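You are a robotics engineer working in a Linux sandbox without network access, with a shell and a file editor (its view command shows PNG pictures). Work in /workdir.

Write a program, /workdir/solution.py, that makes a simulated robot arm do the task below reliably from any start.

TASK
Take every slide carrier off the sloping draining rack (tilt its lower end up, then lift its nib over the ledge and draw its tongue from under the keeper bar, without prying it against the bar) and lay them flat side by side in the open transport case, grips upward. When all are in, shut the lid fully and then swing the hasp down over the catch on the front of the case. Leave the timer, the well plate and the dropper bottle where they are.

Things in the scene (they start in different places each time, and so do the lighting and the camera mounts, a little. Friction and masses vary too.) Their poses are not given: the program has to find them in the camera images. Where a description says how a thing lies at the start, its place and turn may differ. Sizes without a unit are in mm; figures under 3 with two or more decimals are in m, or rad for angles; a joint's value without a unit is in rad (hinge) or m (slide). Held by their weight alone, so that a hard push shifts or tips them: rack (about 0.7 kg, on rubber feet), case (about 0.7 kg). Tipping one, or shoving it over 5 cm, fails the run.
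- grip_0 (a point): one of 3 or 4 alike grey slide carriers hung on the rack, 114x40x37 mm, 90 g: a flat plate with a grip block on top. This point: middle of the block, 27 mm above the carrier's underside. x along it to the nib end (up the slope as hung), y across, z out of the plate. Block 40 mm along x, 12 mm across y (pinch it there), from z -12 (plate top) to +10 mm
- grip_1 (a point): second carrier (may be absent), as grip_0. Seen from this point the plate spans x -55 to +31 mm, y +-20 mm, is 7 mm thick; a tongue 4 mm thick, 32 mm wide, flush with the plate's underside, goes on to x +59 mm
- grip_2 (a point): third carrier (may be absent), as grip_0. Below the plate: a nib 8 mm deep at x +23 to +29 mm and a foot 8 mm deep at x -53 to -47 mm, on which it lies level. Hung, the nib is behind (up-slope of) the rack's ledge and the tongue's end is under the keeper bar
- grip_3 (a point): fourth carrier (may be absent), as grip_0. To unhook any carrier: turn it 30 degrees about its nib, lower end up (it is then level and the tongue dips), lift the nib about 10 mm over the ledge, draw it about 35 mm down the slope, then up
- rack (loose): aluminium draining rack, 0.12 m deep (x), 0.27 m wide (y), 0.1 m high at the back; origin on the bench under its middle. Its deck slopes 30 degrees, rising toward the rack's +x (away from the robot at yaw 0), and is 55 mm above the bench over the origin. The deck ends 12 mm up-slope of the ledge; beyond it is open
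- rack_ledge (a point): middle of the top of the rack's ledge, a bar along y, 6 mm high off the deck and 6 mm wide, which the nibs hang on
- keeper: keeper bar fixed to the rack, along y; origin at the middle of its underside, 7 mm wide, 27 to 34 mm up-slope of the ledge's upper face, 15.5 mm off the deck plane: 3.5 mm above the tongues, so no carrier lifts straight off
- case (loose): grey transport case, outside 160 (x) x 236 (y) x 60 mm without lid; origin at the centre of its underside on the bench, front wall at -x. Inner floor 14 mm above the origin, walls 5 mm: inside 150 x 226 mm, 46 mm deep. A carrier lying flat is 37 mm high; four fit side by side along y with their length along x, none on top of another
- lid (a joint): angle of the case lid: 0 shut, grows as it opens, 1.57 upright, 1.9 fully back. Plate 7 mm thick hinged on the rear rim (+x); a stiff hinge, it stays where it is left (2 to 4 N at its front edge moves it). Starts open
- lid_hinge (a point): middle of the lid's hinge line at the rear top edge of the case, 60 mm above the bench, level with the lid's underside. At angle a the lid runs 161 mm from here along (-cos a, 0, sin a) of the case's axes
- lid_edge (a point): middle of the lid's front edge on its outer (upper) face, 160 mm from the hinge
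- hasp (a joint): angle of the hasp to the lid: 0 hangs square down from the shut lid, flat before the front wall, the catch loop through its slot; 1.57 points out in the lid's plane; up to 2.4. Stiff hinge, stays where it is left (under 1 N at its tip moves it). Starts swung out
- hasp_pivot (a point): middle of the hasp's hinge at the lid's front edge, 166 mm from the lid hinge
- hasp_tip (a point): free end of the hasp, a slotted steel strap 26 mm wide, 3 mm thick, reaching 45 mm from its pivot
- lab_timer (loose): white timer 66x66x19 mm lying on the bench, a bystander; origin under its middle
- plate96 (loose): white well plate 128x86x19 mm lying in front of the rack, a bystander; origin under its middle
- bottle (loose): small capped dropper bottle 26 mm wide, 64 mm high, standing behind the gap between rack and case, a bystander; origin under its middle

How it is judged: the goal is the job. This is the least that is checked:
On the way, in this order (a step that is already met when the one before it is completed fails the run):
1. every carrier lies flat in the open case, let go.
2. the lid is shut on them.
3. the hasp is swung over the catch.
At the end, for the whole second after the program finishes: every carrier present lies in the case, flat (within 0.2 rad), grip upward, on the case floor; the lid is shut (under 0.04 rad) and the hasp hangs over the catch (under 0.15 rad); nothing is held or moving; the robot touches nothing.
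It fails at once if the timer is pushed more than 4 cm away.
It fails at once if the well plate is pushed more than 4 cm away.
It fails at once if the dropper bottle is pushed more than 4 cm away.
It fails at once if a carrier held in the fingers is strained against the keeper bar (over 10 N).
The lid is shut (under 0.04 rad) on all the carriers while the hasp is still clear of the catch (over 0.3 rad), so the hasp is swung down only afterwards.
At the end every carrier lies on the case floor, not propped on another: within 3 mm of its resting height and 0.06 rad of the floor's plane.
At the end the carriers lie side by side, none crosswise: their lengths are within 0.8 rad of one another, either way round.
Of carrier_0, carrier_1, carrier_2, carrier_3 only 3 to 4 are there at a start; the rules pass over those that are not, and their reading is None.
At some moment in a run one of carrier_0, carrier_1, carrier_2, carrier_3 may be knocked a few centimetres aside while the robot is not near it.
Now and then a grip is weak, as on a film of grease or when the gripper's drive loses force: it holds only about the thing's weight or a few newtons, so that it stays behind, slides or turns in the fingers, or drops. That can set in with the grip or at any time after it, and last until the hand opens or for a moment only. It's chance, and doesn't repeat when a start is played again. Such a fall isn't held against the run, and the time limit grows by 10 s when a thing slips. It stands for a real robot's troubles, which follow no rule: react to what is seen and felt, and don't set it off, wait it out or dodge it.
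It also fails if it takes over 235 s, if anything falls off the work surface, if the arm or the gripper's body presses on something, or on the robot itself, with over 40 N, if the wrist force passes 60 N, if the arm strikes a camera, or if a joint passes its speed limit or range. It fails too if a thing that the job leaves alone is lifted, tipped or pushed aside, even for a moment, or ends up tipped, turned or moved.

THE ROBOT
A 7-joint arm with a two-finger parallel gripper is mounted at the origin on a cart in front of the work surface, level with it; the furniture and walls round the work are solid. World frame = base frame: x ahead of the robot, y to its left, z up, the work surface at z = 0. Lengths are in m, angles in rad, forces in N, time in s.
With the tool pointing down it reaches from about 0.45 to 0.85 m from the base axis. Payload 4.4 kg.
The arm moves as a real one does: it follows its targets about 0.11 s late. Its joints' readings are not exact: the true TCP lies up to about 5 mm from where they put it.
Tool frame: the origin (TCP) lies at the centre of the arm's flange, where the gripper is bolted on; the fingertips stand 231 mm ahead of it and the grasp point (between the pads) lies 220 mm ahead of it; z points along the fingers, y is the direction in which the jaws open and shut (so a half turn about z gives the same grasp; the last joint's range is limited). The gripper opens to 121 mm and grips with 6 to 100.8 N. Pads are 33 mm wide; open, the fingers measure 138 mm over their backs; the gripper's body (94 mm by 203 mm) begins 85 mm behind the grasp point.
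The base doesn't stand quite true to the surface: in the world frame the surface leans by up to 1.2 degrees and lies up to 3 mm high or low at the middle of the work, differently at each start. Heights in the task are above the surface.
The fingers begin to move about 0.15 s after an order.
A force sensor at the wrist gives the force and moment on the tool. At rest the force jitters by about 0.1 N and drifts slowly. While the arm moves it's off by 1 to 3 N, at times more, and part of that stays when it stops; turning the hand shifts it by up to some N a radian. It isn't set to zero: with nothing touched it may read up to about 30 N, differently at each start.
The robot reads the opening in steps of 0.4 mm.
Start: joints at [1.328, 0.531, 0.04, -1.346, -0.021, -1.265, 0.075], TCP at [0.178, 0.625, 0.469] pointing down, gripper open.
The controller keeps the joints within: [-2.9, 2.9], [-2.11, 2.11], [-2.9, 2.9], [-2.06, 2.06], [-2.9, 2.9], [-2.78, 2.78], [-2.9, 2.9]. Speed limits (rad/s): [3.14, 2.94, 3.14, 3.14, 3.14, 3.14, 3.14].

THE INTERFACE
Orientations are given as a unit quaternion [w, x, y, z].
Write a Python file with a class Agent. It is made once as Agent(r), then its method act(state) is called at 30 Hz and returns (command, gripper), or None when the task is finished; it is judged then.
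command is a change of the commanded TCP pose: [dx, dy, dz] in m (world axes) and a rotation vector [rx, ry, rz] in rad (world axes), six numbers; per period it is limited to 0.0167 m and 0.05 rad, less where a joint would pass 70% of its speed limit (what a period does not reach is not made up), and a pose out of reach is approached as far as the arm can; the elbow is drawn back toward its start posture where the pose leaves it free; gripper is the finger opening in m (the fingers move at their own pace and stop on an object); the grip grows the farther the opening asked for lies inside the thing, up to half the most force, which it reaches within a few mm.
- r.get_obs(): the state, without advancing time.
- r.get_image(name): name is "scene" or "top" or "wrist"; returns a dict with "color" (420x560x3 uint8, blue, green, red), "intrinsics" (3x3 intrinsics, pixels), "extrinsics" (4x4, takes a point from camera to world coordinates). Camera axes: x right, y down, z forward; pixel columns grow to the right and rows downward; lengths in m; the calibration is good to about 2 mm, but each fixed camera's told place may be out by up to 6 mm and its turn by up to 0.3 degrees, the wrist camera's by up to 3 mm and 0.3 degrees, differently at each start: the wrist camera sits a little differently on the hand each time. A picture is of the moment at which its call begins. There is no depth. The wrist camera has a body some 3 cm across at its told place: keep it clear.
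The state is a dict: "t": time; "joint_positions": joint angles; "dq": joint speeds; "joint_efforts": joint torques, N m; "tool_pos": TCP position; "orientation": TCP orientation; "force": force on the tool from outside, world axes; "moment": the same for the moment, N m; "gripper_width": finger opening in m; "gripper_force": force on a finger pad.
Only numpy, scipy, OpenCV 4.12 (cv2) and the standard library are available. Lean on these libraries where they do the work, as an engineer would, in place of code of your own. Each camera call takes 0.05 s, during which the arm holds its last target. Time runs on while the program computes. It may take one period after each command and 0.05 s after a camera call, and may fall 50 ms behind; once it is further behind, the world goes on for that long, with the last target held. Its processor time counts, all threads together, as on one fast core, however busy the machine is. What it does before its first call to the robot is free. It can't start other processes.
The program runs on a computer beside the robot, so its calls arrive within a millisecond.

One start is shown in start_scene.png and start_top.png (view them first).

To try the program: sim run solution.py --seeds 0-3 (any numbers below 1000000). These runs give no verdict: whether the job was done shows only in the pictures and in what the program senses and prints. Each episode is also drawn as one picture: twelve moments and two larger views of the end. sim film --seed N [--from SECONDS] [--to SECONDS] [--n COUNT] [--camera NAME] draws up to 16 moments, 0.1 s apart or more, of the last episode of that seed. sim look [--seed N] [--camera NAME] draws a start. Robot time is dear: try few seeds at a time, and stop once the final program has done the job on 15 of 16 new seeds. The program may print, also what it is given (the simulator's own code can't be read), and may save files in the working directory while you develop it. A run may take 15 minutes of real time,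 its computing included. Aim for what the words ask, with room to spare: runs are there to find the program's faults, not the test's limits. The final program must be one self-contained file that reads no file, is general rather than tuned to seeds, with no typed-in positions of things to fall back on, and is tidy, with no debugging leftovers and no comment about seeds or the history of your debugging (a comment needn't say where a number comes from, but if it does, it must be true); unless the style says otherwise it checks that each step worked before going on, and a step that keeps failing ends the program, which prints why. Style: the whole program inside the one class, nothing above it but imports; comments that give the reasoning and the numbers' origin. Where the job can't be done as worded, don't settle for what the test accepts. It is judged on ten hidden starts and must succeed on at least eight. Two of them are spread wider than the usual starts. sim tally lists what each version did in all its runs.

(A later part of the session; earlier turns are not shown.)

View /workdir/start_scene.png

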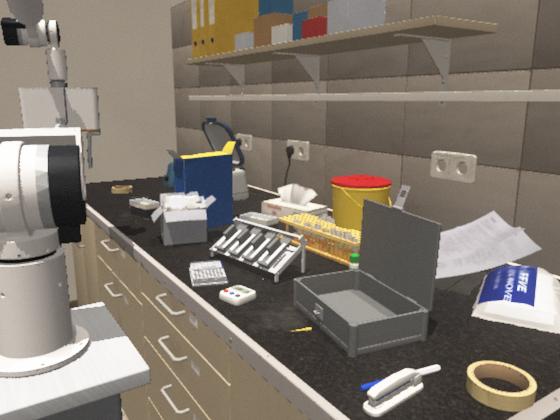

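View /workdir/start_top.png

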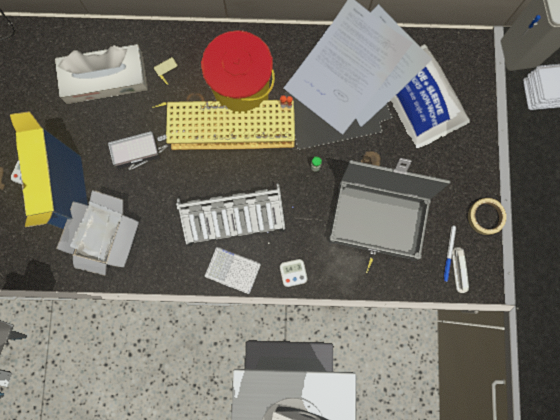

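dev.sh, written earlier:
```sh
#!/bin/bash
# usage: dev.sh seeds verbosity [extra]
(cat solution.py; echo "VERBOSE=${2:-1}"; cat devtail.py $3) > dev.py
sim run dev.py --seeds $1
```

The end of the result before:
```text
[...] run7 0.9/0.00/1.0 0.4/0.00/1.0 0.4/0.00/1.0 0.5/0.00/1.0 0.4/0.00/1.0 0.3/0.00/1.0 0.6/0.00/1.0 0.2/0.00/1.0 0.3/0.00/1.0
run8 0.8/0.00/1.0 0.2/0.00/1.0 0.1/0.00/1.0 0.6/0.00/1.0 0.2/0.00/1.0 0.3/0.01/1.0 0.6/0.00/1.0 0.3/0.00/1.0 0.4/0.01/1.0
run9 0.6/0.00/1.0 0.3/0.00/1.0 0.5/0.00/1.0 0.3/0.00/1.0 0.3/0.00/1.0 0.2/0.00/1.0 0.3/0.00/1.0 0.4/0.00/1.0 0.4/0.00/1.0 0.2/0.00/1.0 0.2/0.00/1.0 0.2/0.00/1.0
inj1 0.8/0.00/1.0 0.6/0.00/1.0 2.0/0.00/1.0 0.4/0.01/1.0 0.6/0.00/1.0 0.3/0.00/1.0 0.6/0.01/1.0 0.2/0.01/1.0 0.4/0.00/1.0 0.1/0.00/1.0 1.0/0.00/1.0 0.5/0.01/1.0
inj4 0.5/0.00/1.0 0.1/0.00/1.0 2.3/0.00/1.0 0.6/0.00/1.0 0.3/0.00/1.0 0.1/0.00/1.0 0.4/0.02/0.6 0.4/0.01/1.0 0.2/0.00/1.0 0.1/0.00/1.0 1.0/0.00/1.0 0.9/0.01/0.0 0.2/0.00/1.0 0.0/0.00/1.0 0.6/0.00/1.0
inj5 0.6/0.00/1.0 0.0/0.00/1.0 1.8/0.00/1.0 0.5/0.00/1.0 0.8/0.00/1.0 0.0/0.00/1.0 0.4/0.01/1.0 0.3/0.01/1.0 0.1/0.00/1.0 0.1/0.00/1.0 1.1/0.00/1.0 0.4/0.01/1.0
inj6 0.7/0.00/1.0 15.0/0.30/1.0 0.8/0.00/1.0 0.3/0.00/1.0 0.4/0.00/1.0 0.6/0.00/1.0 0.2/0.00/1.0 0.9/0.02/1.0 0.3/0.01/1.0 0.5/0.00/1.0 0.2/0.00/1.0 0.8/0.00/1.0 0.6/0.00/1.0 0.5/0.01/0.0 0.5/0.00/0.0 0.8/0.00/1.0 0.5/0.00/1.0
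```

```bash
cd /workdir && cat -n solution.py | sed -n 1,520p
```

```bash
cd /workdir && cat -n solution.py | sed -n 520,1100p
```

```bash
cd /workdir && ls -la && cat dev.sh devtail.py inject.py plans.py; sim tally
```

```text
     1	import itertools
     2	from types import SimpleNamespace
     3	
     4	import cv2
     5	import numpy as np
     6	from scipy.optimize import least_squares
     7	from scipy.spatial.transform import Rotation, Slerp
     8	
     9	
    10	class Agent:
    11	    """Packs the slide carriers from the draining rack into the case, then shuts lid and hasp.
    12	
    13	    Seeing: every thing is a set of known 3-D edges.  A grid of poses is scored by the contrast
    14	    across those edges and the best are refined by least squares.  The top camera only says where
    15	    to look; whatever is touched is measured with the wrist camera from close by, which cancels
    16	    the error of the joint readings.
    17	
    18	    Moving: the job is one generator that yields a command each period.  Poses are 4x4 matrices.
    19	    The "hand" frame sits at the grasp point with z up the fingers and x toward the wrist camera,
    20	    so an unturned hand points straight down and a positive pitch leans it away from the robot.
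    21	    Shapes are written in mm, everything else is in m, rad, N and s.
    22	    """
    23	
    24	    class Setback(Exception):
    25	        """A step did not work; the scene is looked at afresh and the step is tried again."""
    26	
    27	    MM = 1e-3
    28	    RATE = 30
    29	    SLOPE = np.pi / 6
    30	    # Shoulder and wrist centres come from a fit of tool poses to joint readings.  In a trial the
    31	    # arm followed slow moves down to 0.39 m between the two; stretched out it spans 0.92 m.
    32	    SHOULDER = np.array([0.0, 0.0, 0.287])
    33	    ARM = (0.521, 0.400)
    34	    WRIST = np.array([0.0, 0.0, 0.365])
    35	    REACH = (0.43, 0.87)
    36	    # Leaning further toward the robot at rack height lines the hand up with the forearm, where
    37	    # the wrist joints would have to whirl.
    38	    MAX_LEAN = 0.31
    39	    CLEARANCE = 0.015
    40	    # Four 40 mm carriers in 226 mm: 14 mm between them, 12 mm to the walls.  Filled from the far
    41	    # side, so that none is carried over another.
    42	    SLOTS = (-0.081, -0.027, 0.027, 0.081)
    43	    CARRY_HEIGHT = 0.15  # grasp point; the carrier then passes over the 0.11 m high rack
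    44	    WIDE, READY, BLOCK = 0.121, 0.030, 0.012  # finger openings
    45	    FIRM = 40  # pad force; a sound grip gives half the gripper's 100 N
    46	    # How far a fit may stray from its first guess: x, y, z, roll, pitch, yaw.
    47	    RESTING = (0.004, 0.004, 0.0004, 0.004, 0.004, 0.06)
    48	    STANDING = (0.005, 0.005, 0.004, 0.01, 0.01, 0.03)
    49	    SHIFTED = (0.003, 0.003, 0.002, 0.002, 0.002, 0.01)
    50	    ANYHOW = (0.006, 0.006, 0.008, 0.15, 0.15, 0.1)
    51	    SURE = 0.7  # share of a model's visible edge points that must be found in the picture
    52	
    53	    def __init__(self, r):
    54	        self.r = r
    55	        self.build_models()
    56	        self.mount_fix = np.eye(4)
    57	        self.opening = self.WIDE
    58	        self.held = None  # pose of the carrier in the hand frame
    59	        self.packed = []  # carriers last seen in the case
    60	        self.total = 3  # most carriers accounted for at once; there are at least three
    61	        self.lost_at = None  # where a carrier that goes missing was last held
    62	        self.searched_in_vain = False
    63	        self.lid = np.pi / 2
    64	        self.script = self.run()
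    65	
    66	    def act(self, state):
    67	        self.state = state
    68	        command = next(self.script, None)
    69	        return None if command is None else (command, self.opening)
    70	
    71	    # ------------------------------------------------------------------ the job
    72	
    73	    def run(self):
    74	        self.target = self.hand()
    75	        self.tare()
    76	        try:
    77	            yield from self.insist("finding the rack and the case", self.survey, 3)
    78	            yield from self.insist("packing the carriers", self.pack, 8)
    79	            yield from self.insist("tipping the lid", self.tip_lid, 3)
    80	            yield from self.insist("shutting the lid", self.shut_lid, 3)
    81	            yield from self.insist("closing the hasp", self.close_hasp, 3)
    82	            print("Done: %d carriers packed, lid shut, hasp over the catch." % len(self.packed))
    83	        except RuntimeError as reason:
    84	            print("Stopped:", reason)
    85	
    86	    def insist(self, name, step, tries):
    87	        for self.attempt in range(tries):
    88	            try:
    89	                return (yield from step())
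    90	            except self.Setback as setback:
    91	                reason = setback
    92	                print("%.0f s, %s: %s" % (self.state["t"], name, reason))
    93	            yield from self.withdraw()
    94	        raise RuntimeError("%s failed %d times, last because %s" % (name, tries, reason))
    95	
    96	    def require(self, condition, complaint):
    97	        if not condition:
    98	            raise self.Setback(complaint)
    99	
   100	    def survey(self):
   101	        self.calibrate_camera()
   102	        top = self.look("top")
   103	        self.rack = self.spot(top, self.rack_edges, self.rack_outline, 0.008, 0.8, self.rack_boxes)
   104	        self.case = self.spot(top, self.case_edges, self.case_outline, 0.012, 0.4, self.case_boxes)
   105	        # Taken against the case in the same picture, the angles are free of that camera's error.
   106	        self.measure_lid(top, np.arange(1.0, 1.95, 0.005), 0.003)
   107	        self.measure_hasp(top, 0.0025)
   108	        yield from self.look_at_rack()
   109	
   110	    def pack(self):
   111	        for _ in range(10):  # four carriers, and some to spare for tidying
   112	            yield from self.look_in_case()
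   113	            carrier = self.in_the_way()
   114	            if carrier is None and len(self.packed) < 4:
   115	                carrier = yield from self.next_carrier()
   116	            if carrier is None:
   117	                return
   118	            others = [c for c in self.packed if c is not carrier]
   119	            way_out = yield from self.pick(carrier)
   120	            self.packed = others
   121	            yield from self.stow(way_out)
   122	        raise RuntimeError("the carriers do not stay where they are laid")
   123	
   124	    # ------------------------------------------------------------------ choosing what to move
   125	
   126	    def look_in_case(self):
   127	        """Finds the carriers that lie flat in the case; returns whether all expected are there."""
   128	        expected, best = self.packed, []
   129	        boxes = [b for c in expected for b in self.boxes(c.T, self.carrier_boxes)]
   130	        # Close by, the pale floor fills the picture and is not overexposed.  A held carrier hides
   131	        # what is under it, so then look from the side.
   132	        for side in (0, 0.05, -0.05) if self.held is None else (0.13, 0.08):
   133	            yield from self.travel(self.viewpoint(self.case @ self.pose(-0.015, side, 0.04), 0.13), 0.2)
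   134	            view = self.look()
   135	            if self.held is not None:
   136	                view.boxes += self.boxes(view.hand @ self.held, self.carrier_boxes)
   137	            self.case = self.locate(view, self.case_edges, self.case, self.case_boxes, "case", boxes)
   138	            best = max(best, self.find_carriers([view], self.case @ self.case_grid, "case"), key=len)
   139	            if len(best) >= len(expected):
   140	                break
   141	        self.packed = best
   142	        return len(best) >= len(expected)
   143	
   144	    def footprint(self, T, margin=0.0):
   145	        x, y = 0.057 + margin, 0.020 + margin
   146	        corners = [(0.002 + a, b, -0.015) for a, b in ((x, y), (-x, y), (-x, -y), (x, -y))]
   147	        return self.apply(np.linalg.inv(self.case) @ T, corners)[:, :2].astype(np.float32)
   148	
   149	    def overlap(self, A, B, margin):
   150	        return cv2.intersectConvexConvex(self.footprint(A, margin), self.footprint(B))[0] > 0
   151	
   152	    def free_slots(self, carriers):
   153	        return [y for y in self.SLOTS if not any(self.overlap(self.slot(y), c.T, 0.004) for c in carriers)]
   154	
   155	    def in_the_way(self):
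   156	        """The carrier in the case that lies askew or takes up room that is still needed, if any."""
   157	        def untidiness(c):
   158	            T = np.linalg.inv(self.case) @ c.T
   159	            return min(abs(T[1, 3] - y) for y in self.SLOTS) + 0.06 * abs(T[1, 0])
   160	
   161	        askew = [c for c in self.packed if abs(c.T[:3, 0] @ self.case[:3, 1]) > 0.2
   162	                 or any(self.overlap(c.T, d.T, -0.003) for d in self.packed if d is not c)]
   163	        crowded = len(self.free_slots(self.packed)) < self.total - len(self.packed)
   164	        movable = [c for c in (self.packed if crowded else askew)
   165	                   if self.free_slots([d for d in self.packed if d is not c])]
   166	        self.require(movable or not (crowded or askew), "there is no room to straighten the carriers in the case")
   167	        return max(movable, key=untidiness, default=None)
   168	
   169	    def look_at_rack(self):
   170	        """Returns the carriers that hang on the ledge."""
   171	        yield from self.travel(self.viewpoint(self.rack @ self.pose(-0.02, 0, 0.07), 0.14, -0.2))
   172	        view = self.look()
   173	        self.rack = self.locate(view, self.rack_edges, self.rack, self.rack_boxes, "rack")
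   174	        hung = self.find_carriers([view], self.rack @ self.ledge_grid, "rack")
   175	        self.total = max(self.total, min(4, len(hung) + len(self.packed)))
   176	        return hung
   177	
   178	    def next_carrier(self):
   179	        """The next carrier that is not yet flat in the case, or None when there is no more."""
   180	        hung = yield from self.look_at_rack()
   181	        missing = self.total - len(hung) - len(self.packed)
   182	        # A fallen carrier comes first, as it may lie where the next one is to go.  With none known
   183	        # to be missing, one last look round the rack rules out a fourth that was knocked off.
   184	        if not hung or (missing and not self.searched_in_vain):
   185	            places = [self.rack @ self.pose(-0.06)]
   186	            if missing:
   187	                places += [self.case, (self.rack + self.case) / 2, self.rack @ self.pose(-0.17), self.case @ self.pose(-0.15)]
   188	                places = ([] if self.lost_at is None else [self.lost_at]) + places
   189	            for place in places:
   190	                strays = yield from self.search(place[:2, 3], hung + self.packed)
   191	                if strays:
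   192	                    self.total = max(self.total, min(4, len(hung) + len(self.packed) + len(strays)))
   193	                    return max(strays, key=lambda c: c.T[2, 3])
   194	            self.searched_in_vain = True
   195	            if missing and not hung:
   196	                raise RuntimeError("a carrier is nowhere to be seen grip upward, so the case is left open")
   197	        return min(hung, key=lambda c: self.distance(c.T, self.case), default=None)
   198	
   199	    def search(self, place, known):
   200	        """Carriers at any height and tilt round a place; two views 0.1 m apart give the depth."""
   201	        views = []
   202	        for side in (0.05, -0.05):
   203	            spot = self.pose(*place, 0.04, yaw=self.yaw(self.case)) @ self.pose(y=side)
   204	            yield from self.travel(self.viewpoint(spot, 0.22))
   205	            views.append(self.look())
   206	        return self.find_carriers(views, spot @ self.pose(y=0.05) @ self.bench_grid, "loose", known)
   207	
   208	    # ------------------------------------------------------------------ picking
   209	
   210	    def pick(self, carrier):
   211	        """Grips the carrier and lifts it clear; returns the hand's path, for putting it back."""
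   212	        self.opening = 0.08  # wide enough to see the whole carrier between the fingers
   213	        yield from self.travel(carrier.T @ self.plan_grip(carrier.T) @ self.pose(-0.02, 0, 0.05))
   214	        T = self.remeasure(carrier, self.look())
   215	        grip = self.plan_grip(T)
   216	        self.opening = self.READY
   217	        yield from self.move([T @ grip @ self.pose(z=0.028)], 0.08)
   218	        yield from self.wait(1.0, lambda: self.state["gripper_width"] < self.READY + 0.003)
   219	        yield from self.follow([T @ grip], 0.028, limit=5)
   220	        yield from self.wait(0.2)
   221	        self.require(self.distance(self.hand(), T @ grip) < 0.007, "the fingers met something above the grip")
   222	        self.lost_at = T
   223	        yield from self.pinch(self.BLOCK)
   224	        # Closing has centred it between the pads.
   225	        self.held = self.pose(*(np.linalg.inv(self.hand()) @ T)[:3, 3] * (1, 0, 1))
   226	        self.held[:3, :3] = grip[:3, :3].T
   227	        self.held = self.seen_in_hand(self.look())
   228	        path = [self.target]
   229	        if self.is_hooked(T):
   230	            turn, free = ([C @ grip for C in part] for part in self.unhooking(T))
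   231	            strained = yield from self.follow(turn, 0.02, limit=6)
   232	            yield from self.wait(0.25)
   233	            # Had it turned in the fingers, its tongue would still be close under the keeper bar.
   234	            now = self.seen_in_hand(self.look())
   235	            slipped = self.angle(now, self.held) > 0.15 or self.distance(now, self.held) > 0.004
   236	            if strained or slipped or self.state["gripper_force"] < self.FIRM:
   237	                yield from self.follow(path, 0.02, limit=4)
   238	                raise self.Setback("the carrier did not tilt freely in a firm grip")
   239	            self.tare()
   240	            if (yield from self.follow(free, 0.025, limit=4.5)):
   241	                yield from self.follow(turn[-1:], 0.025, limit=4.5)
   242	                raise self.Setback("the carrier caught on the rack")
   243	            path += turn + free
   244	        up = self.target.copy()
   245	        up[2, 3] = max(self.CARRY_HEIGHT, up[2, 3] + 0.04)
   246	        self.require(not (yield from self.follow([up], 0.1, limit=7)), "the carrier caught on something")
   247	        return path + [up]
   248	
   249	    def pinch(self, thickness):
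   250	        """Closes the fingers, and takes a fresh grip if this one feels weak."""
   251	        for _ in range(3):
   252	            self.opening = 0.0
   253	            yield from self.wait(0.8)
   254	            self.require(abs(self.state["gripper_width"] - thickness) < 0.003, "the fingers did not close on it")
   255	            if self.state["gripper_force"] > self.FIRM:
< truncated lines 256-286 >
... grip = self.pose(-0.005, 0, height, yaw=flip) @ self.pose(pitch=tilt)
   287	            H = T @ grip
   288	            outward = np.r_[H[:2, 3] / np.linalg.norm(H[:2, 3]), 0]
   289	            poses = [H, H @ self.pose(-0.02, 0, 0.05)] + ([self.unhooking(T)[0][-1] @ grip] if hooked else [])
   290	            cost = abs(tilt) + 10 * max(0, -H[:3, 2] @ outward - self.MAX_LEAN) + self.trouble(poses)
   291	            # The last joint cannot turn the camera right round to the robot's side.
   292	            facing = H[:3, 0] @ outward
   293	            options.append((cost + 0.1 * (1 - facing) + 10 * (facing < -0.7), grip))
   294	        cost, grip = min(options, key=lambda o: o[0])
   295	        self.require(cost < 7, "the hand cannot get at the carrier")
   296	        return grip
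   297	
   298	    def remeasure(self, carrier, view):
   299	        """The carrier's pose from the close view.  What it rests on is larger and tells its depth."""
   300	        T, views, sigma = carrier.T, [view], self.RESTING
   301	        if carrier.on == "loose":
   302	            views, sigma = carrier.views + [view], self.ANYHOW
   303	        else:
   304	            old = getattr(self, carrier.on)
   305	            edges, own = (self.rack_edges, self.rack_boxes) if carrier.on == "rack" else (self.case_edges, self.case_boxes)
   306	            new = self.fit([view], edges, old, self.SHIFTED, (3, 2),
   307	                           self.boxes(T, self.carrier_boxes), own)
   308	            T = new @ np.linalg.inv(old) @ T
   309	        T = self.fit_carrier(views, T, sigma, carrier.on).T
   310	        self.require(self.support([view], self.slide_edges, T, self.furniture(), self.carrier_boxes, 1.5) > self.SURE,
   311	                     "the carrier is no longer where it was")
   312	        return T
   313	
   314	    def seen_in_hand(self, view):
   315	        """Pose of the held carrier in the hand: the pads leave it free only to slide and to pitch."""
   316	        self.check_hold()
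   317	        edges, own, T = self.carrier_edges, self.carrier_boxes, view.hand @ self.held
   318	        sigma = (0.002, 0.001, 0.0005, 0.003, 0.01, 0.02)
   319	        C = self.fit([view], edges, T, sigma, (4, 3, 2), (), own)
   320	        # The slides' ends lie on its own plate, so they show alike over any ground.  The tongue
   321	        # can vanish against the case floor, and is trusted only once they say it has slipped.
   322	        if self.support([view], self.slide_ends, C, (), own, 1.5) < 0.6:
   323	            shown = edges[self.visible(view, self.apply(T, edges[:, :3]), self.boxes(T, own))]
   324	            poses = T @ self.slip_grid
   325	            score = self.contrast(view, shown, poses, 0.0015) + self.contrast(view, shown[shown[:, 9] > 0], poses, 0.0015)
   326	            slipped = self.fit([view], edges, poses[score.argmax()], sigma, (3, 2), (), own)
   327	            C = max(C, slipped, key=lambda P: sum(self.support([view], e, P, (), own, 1.2) for e in (edges, self.slide_ends)))
   328	        return np.linalg.inv(view.hand) @ C
   329	
   330	    def check_hold(self):
   331	        if self.held is not None and self.state["gripper_width"] < self.BLOCK - 0.004:
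   332	            self.held, self.lost_at = None, self.hand()
   333	            raise self.Setback("the carrier slipped out of the fingers")
   334	
   335	    # ------------------------------------------------------------------ laying down
   336	
   337	    def stow(self, way_out):
   338	        for _ in range(3):
   339	            slots = self.free_slots(self.packed)
   340	            if not slots:
   341	                break
   342	            # From over the slot, make sure that none has been knocked into it meanwhile.
   343	            yield from self.travel(self.above(self.plan_laying(slots[0])[0]), 0.2)
   344	            view = self.look()
   345	            self.held = self.seen_in_hand(view)
   346	            view.boxes += self.boxes(view.hand @ self.held, self.carrier_boxes)
   347	            if all(self.support([view], self.slide_edges, c.T, self.furniture(), self.carrier_boxes, 3) > 0.6
   348	                   for c in self.packed):
   349	                if (yield from self.lay(self.plan_laying(slots[0]))):
   350	                    self.packed.append(SimpleNamespace(T=self.slot(slots[0])))
   351	                    return
   352	            if not (yield from self.look_in_case()):
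   353	                break
   354	        # No room: it goes back the way it came, which frees the hand to tidy the case.
   355	        yield from self.travel(way_out[-1], 0.2)
   356	        yield from self.follow(way_out[-2::-1], 0.03, limit=6)
   357	        raise self.Setback("no slot was free, so the carrier was put back")
   358	
   359	    def slot(self, y, backward=False):
   360	        """A carrier's pose in a slot: 6 mm ahead of the middle, to keep the wrist camera off the lid."""
   361	        return self.case @ self.pose(-0.006, y, 0.041, yaw=np.pi * backward) @ self.pose(-0.002)
   362	
   363	    def above(self, H):
   364	        H = H.copy()
   365	        H[2, 3] = self.case[2, 3] + 0.125  # a tilted carrier's low end stays over the 60 mm rim
   366	        return H
   367	
   368	    def plan_laying(self, y):
   369	        """Hand poses from the touch of the carrier's low end to its lying flat in the slot.
   370	
   371	        The hand could not stand square to the carrier at the rack, and here the lid keeps it from
   372	        leaning the other way.  So one end lands first and the block then pivots between the pads.
   373	        """
   374	        flat = self.slot(y, backward=self.held[0, 0] < 0)
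   375	        grasp = np.linalg.inv(self.held)[:3, 3]
   376	        options = []
   377	        for lean in np.arange(-0.3, 0.31, 0.025):
   378	            H = self.case @ self.pose(pitch=lean)
   379	            slant = -np.arcsin(flat[:3, 2] @ (H @ self.held)[:3, 0])
   380	            end = self.pose(0.029 if slant > 0 else -0.053, 0, -0.027)  # nib or foot
   381	            path = np.tile(H, (6, 1, 1))
   382	            for P, s in zip(path, np.linspace(1, 0, 6)):
   383	                P[:3, 3] = self.apply(flat @ end @ self.pose(pitch=slant * s) @ np.linalg.inv(end), grasp)
   384	            options.append((abs(slant) + 0.5 * abs(lean) + self.trouble([self.above(path[0]), path[0], path[-1]]), path))
   385	        return list(min(options, key=lambda o: o[0])[1])
   386	
   387	    def lay(self, path):
   388	        """Returns False, still holding the carrier, if something is in its way."""
   389	        start = self.above(path[0])
   390	        yield from self.move([start], 0.05)
   391	        # Touching a little early means that it has slid down in the fingers: that is the floor too.
   392	        if not (yield from self.follow([self.pose(z=0.006) @ path[0]], 0.035, limit=4.5)):
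   393	            yield from self.wait(0.2)
   394	            self.tare()
   395	            yield from self.follow([self.pose(z=-0.004) @ path[0]], 0.012, limit=2.5)
   396	        early = self.target[2, 3] - path[0][2, 3]
   397	        if early > 0.018:
   398	            yield from self.follow([start], 0.08)
   399	            return False
   400	        self.held, self.lost_at = None, self.case
   401	        self.opening = self.BLOCK - 0.0002  # a grip of a few newtons, in which the block can pivot
   402	        yield from self.wait(0.3)
   403	        yield from self.follow([self.pose(z=early) @ H for H in path], 0.025, limit=15)
   404	        yield from self.wait(0.2)
   405	        yield from self.withdraw()
   406	        return True
   407	
   408	    # ------------------------------------------------------------------ lid and hasp
   409	
   410	    def tip_lid(self):
   411	        """Pinches the lid beside the hasp and turns it, hand and all, until it leans well forward.
   412	
   413	        Pushing the upright lid takes 3 N or more, and on a slippery bench the case slides first.
   414	        The pinch turns it with a couple, which does not shove.
   415	        """
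   416	        def pinching(angle, y, yaw):  # the fingertips reach 30 mm down the 7 mm plate
   417	            return self.lid_frame(angle) @ self.pose(-0.142, y, 0.0035, pitch=-np.pi / 2) @ self.pose(yaw=yaw)
   418	
   419	        side = np.sign(self.case[:3, 1] @ self.case[:3, 3])  # away from the base, for reach
   420	        y, yaw = 0.052 * side, np.pi / 2 * side
   421	        end = min(np.arange(1.15, 1.41, 0.05), key=lambda a: a + self.strain([pinching(a, y, yaw)]))
   422	        if self.lid < end + 0.05:
   423	            return
   424	        self.opening = 0.06
   425	        yield from self.travel(pinching(self.lid, y, yaw) @ self.pose(z=0.06))
   426	        self.measure_lid(self.look(), self.lid + np.arange(-0.15, 0.15, 0.004), 0.002)
   427	        yield from self.move([pinching(self.lid, y, yaw) @ self.pose(z=0.04)], 0.08)
   428	        self.require(not (yield from self.follow([pinching(self.lid, y, yaw)], 0.035, limit=5)), "the fingers met the lid's edge")
   429	        yield from self.pinch(0.007)
   430	        stuck = yield from self.follow([pinching(a, y, yaw) for a in np.linspace(self.lid, end, 20)], 0.04, limit=25)
   431	        yield from self.wait(0.2)
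   432	        self.lid = np.arctan2(self.target[:3, 2] @ self.case[:3, 2], -self.target[:3, 2] @ self.case[:3, 0])
   433	        self.require(not stuck, "the lid does not turn")
   434	        yield from self.withdraw()
   435	        # With a weak pinch it may have stayed behind.
   436	        self.measure_lid(self.look(), self.lid + np.arange(-0.15, 0.3, 0.004), 0.002)
   437	        self.require(self.lid < end + 0.1, "the lid did not follow the fingers")
   438	
   439	    def shut_lid(self):
   440	        """Presses the lid down with both fingertips, one each side of the hasp."""
   441	        angles = np.linspace(self.lid + 0.1, 0.06, 24)
   442	        leans = np.arange(-0.2, 0.21, 0.05)
   443	        lean = min(leans, key=lambda a: abs(a) + self.strain([self.on_lid(b, a) for b in angles[[0, 8, 16, -1]]]))
   444	        path = [self.on_lid(a, lean) for a in angles]
   445	        self.opening = 0.08
   446	        over = path[0].copy()
   447	        over[2, 3] = self.case[2, 3] + 0.11 + 0.19 * np.sin(self.lid)  # above the hasp's tip
   448	        yield from self.travel(over)
   449	        self.require(not (yield from self.follow(path[:1], 0.1, limit=6)), "the fingers met something behind the lid")
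   450	        self.require(not (yield from self.follow(path, 0.05, limit=15)), "the lid is blocked")
   451	        yield from self.wait(0.3)
   452	        yield from self.follow([self.on_lid(-0.04, lean)], 0.01, limit=10)
   453	        gap = self.hand()[2, 3] - self.on_lid(0, lean)[2, 3]
   454	        yield from self.follow([self.pose(z=0.05) @ self.target], 0.1)
   455	        # 3.5 mm under the fingers is 0.028 rad.
   456	        self.require(gap < 0.0035, "the lid stands %.0f mm open" % (gap / self.MM))
   457	        self.lid = 0.0
   458	
   459	    def on_lid(self, angle, lean):
   460	        """Hand pose with the fingertips on the lid's outer face.
   461	
   462	        While the lid is steep they slide toward the hinge: their friction then presses the case
   463	        down and takes back some of the push toward the robot.
   464	        """
   465	        lid, H = self.lid_frame(angle), self.case @ self.pose(pitch=lean)
   466	        tips = np.array([(-0.0165, 0, -0.011), (0.0165, 0, -0.011)]) @ H[:3, :3].T @ lid[:3, :3]
   467	        radius = np.interp(angle, (0.6, 1.3), (0.132, 0.150))
   468	        H[:3, 3] = self.apply(lid, (-radius - tips[0, 0], 0, 0.007 - tips[:, 2].min()))
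   469	        return H
   470	
   471	    def look_at_hasp(self):
   472	        self.opening = self.WIDE
   473	        yield from self.travel(self.viewpoint(self.case @ self.pose(-0.035, 0, 0.06), 0.17, -0.25))
   474	        view = self.look()
   475	        self.case = self.locate(view, self.shut_edges, self.case, (), "shut lid", sigma=self.SHIFTED)
   476	        return self.measure_hasp(view, 0.0012)
   477	
   478	    def close_hasp(self):
   479	        """Sweeps the hasp down with the fingertips' edge, 38 mm out, between its slot and its end."""
   480	        yield from self.look_at_hasp()
   481	        pivot = self.case @ self.pose(-0.086, 0, 0.0635)
   482	        last = -0.05 - 0.04 * self.attempt
   483	
   484	        def pushing(angle, roll):
   485	            # Leaning toward the robot, the tips reach the strap before the fingers reach the lid.
   486	            H = pivot @ self.pose(roll=roll, pitch=-0.1)
   487	            edge = self.apply(self.pose(pitch=angle), (-0.0015, 0, -0.038))
   488	            # Rolled fingers are to be centred at the catch loop's height, some 10 mm above the tips.
   489	            edge[1] = 0.01 * np.tan(roll)
   490	            H[:3, 3] = self.apply(pivot, edge) - H[:3, :3] @ (0.0165, 0, -0.011)
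   491	            return H
   492	
   493	        # Close to the base the hand must roll aside to keep the wrist in reach.
   494	        roll = min(np.arange(-0.4, 0.41, 0.05), key=lambda a: abs(a) + self.trouble([pushing(0, a)]))
   495	        sweep = [pushing(a, roll) for a in np.linspace(np.pi / 2, 0.6, 8)]
   496	        self.opening = 0.0
   497	        yield from self.travel(self.pose(z=0.055) @ sweep[0])  # over the tip of a fully raised hasp
   498	        yield from self.wait(1.0, lambda: self.state["gripper_width"] < 0.003)
   499	        self.require(not (yield from self.follow(sweep, 0.05, limit=8)), "the hasp is blocked")
   500	        self.opening = 0.016  # lets the 12 mm catch loop pass between the fingers
   501	        yield from self.wait(0.5)
   502	        self.tare()
   503	        yield from self.follow([pushing(a, roll) for a in np.linspace(0.6, last, 6)], 0.015, limit=3.5)
   504	        yield from self.wait(0.2)
   505	        short = self.difference(pushing(0, roll), self.hand())[0] / -0.038
   506	        back = self.case @ self.pose(-0.012) @ np.linalg.inv(self.case) @ self.target
   507	        yield from self.follow([back, self.pose(z=0.08) @ back], 0.08)
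   508	        # From above its own hinge hides a hasp that is nearly down.  So the picture tells that the
   509	        # fingers took it with them, and where they ended tells how far it went.
   510	        showing = yield from self.look_at_hasp()
   511	        self.require(showing < 0.55 and short < 0.07, "the hasp still stands out")
   512	
   513	    # ------------------------------------------------------------------ moving
   514	
   515	    def hand(self):
   516	        tool = np.eye(4)
   517	        tool[:3, :3] = Rotation.from_quat(self.state["orientation"], scalar_first=True).as_matrix()
   518	        tool[:3, 3] = self.state["tool_pos"]
   519	        return tool @ self.tool_to_hand
   520
```

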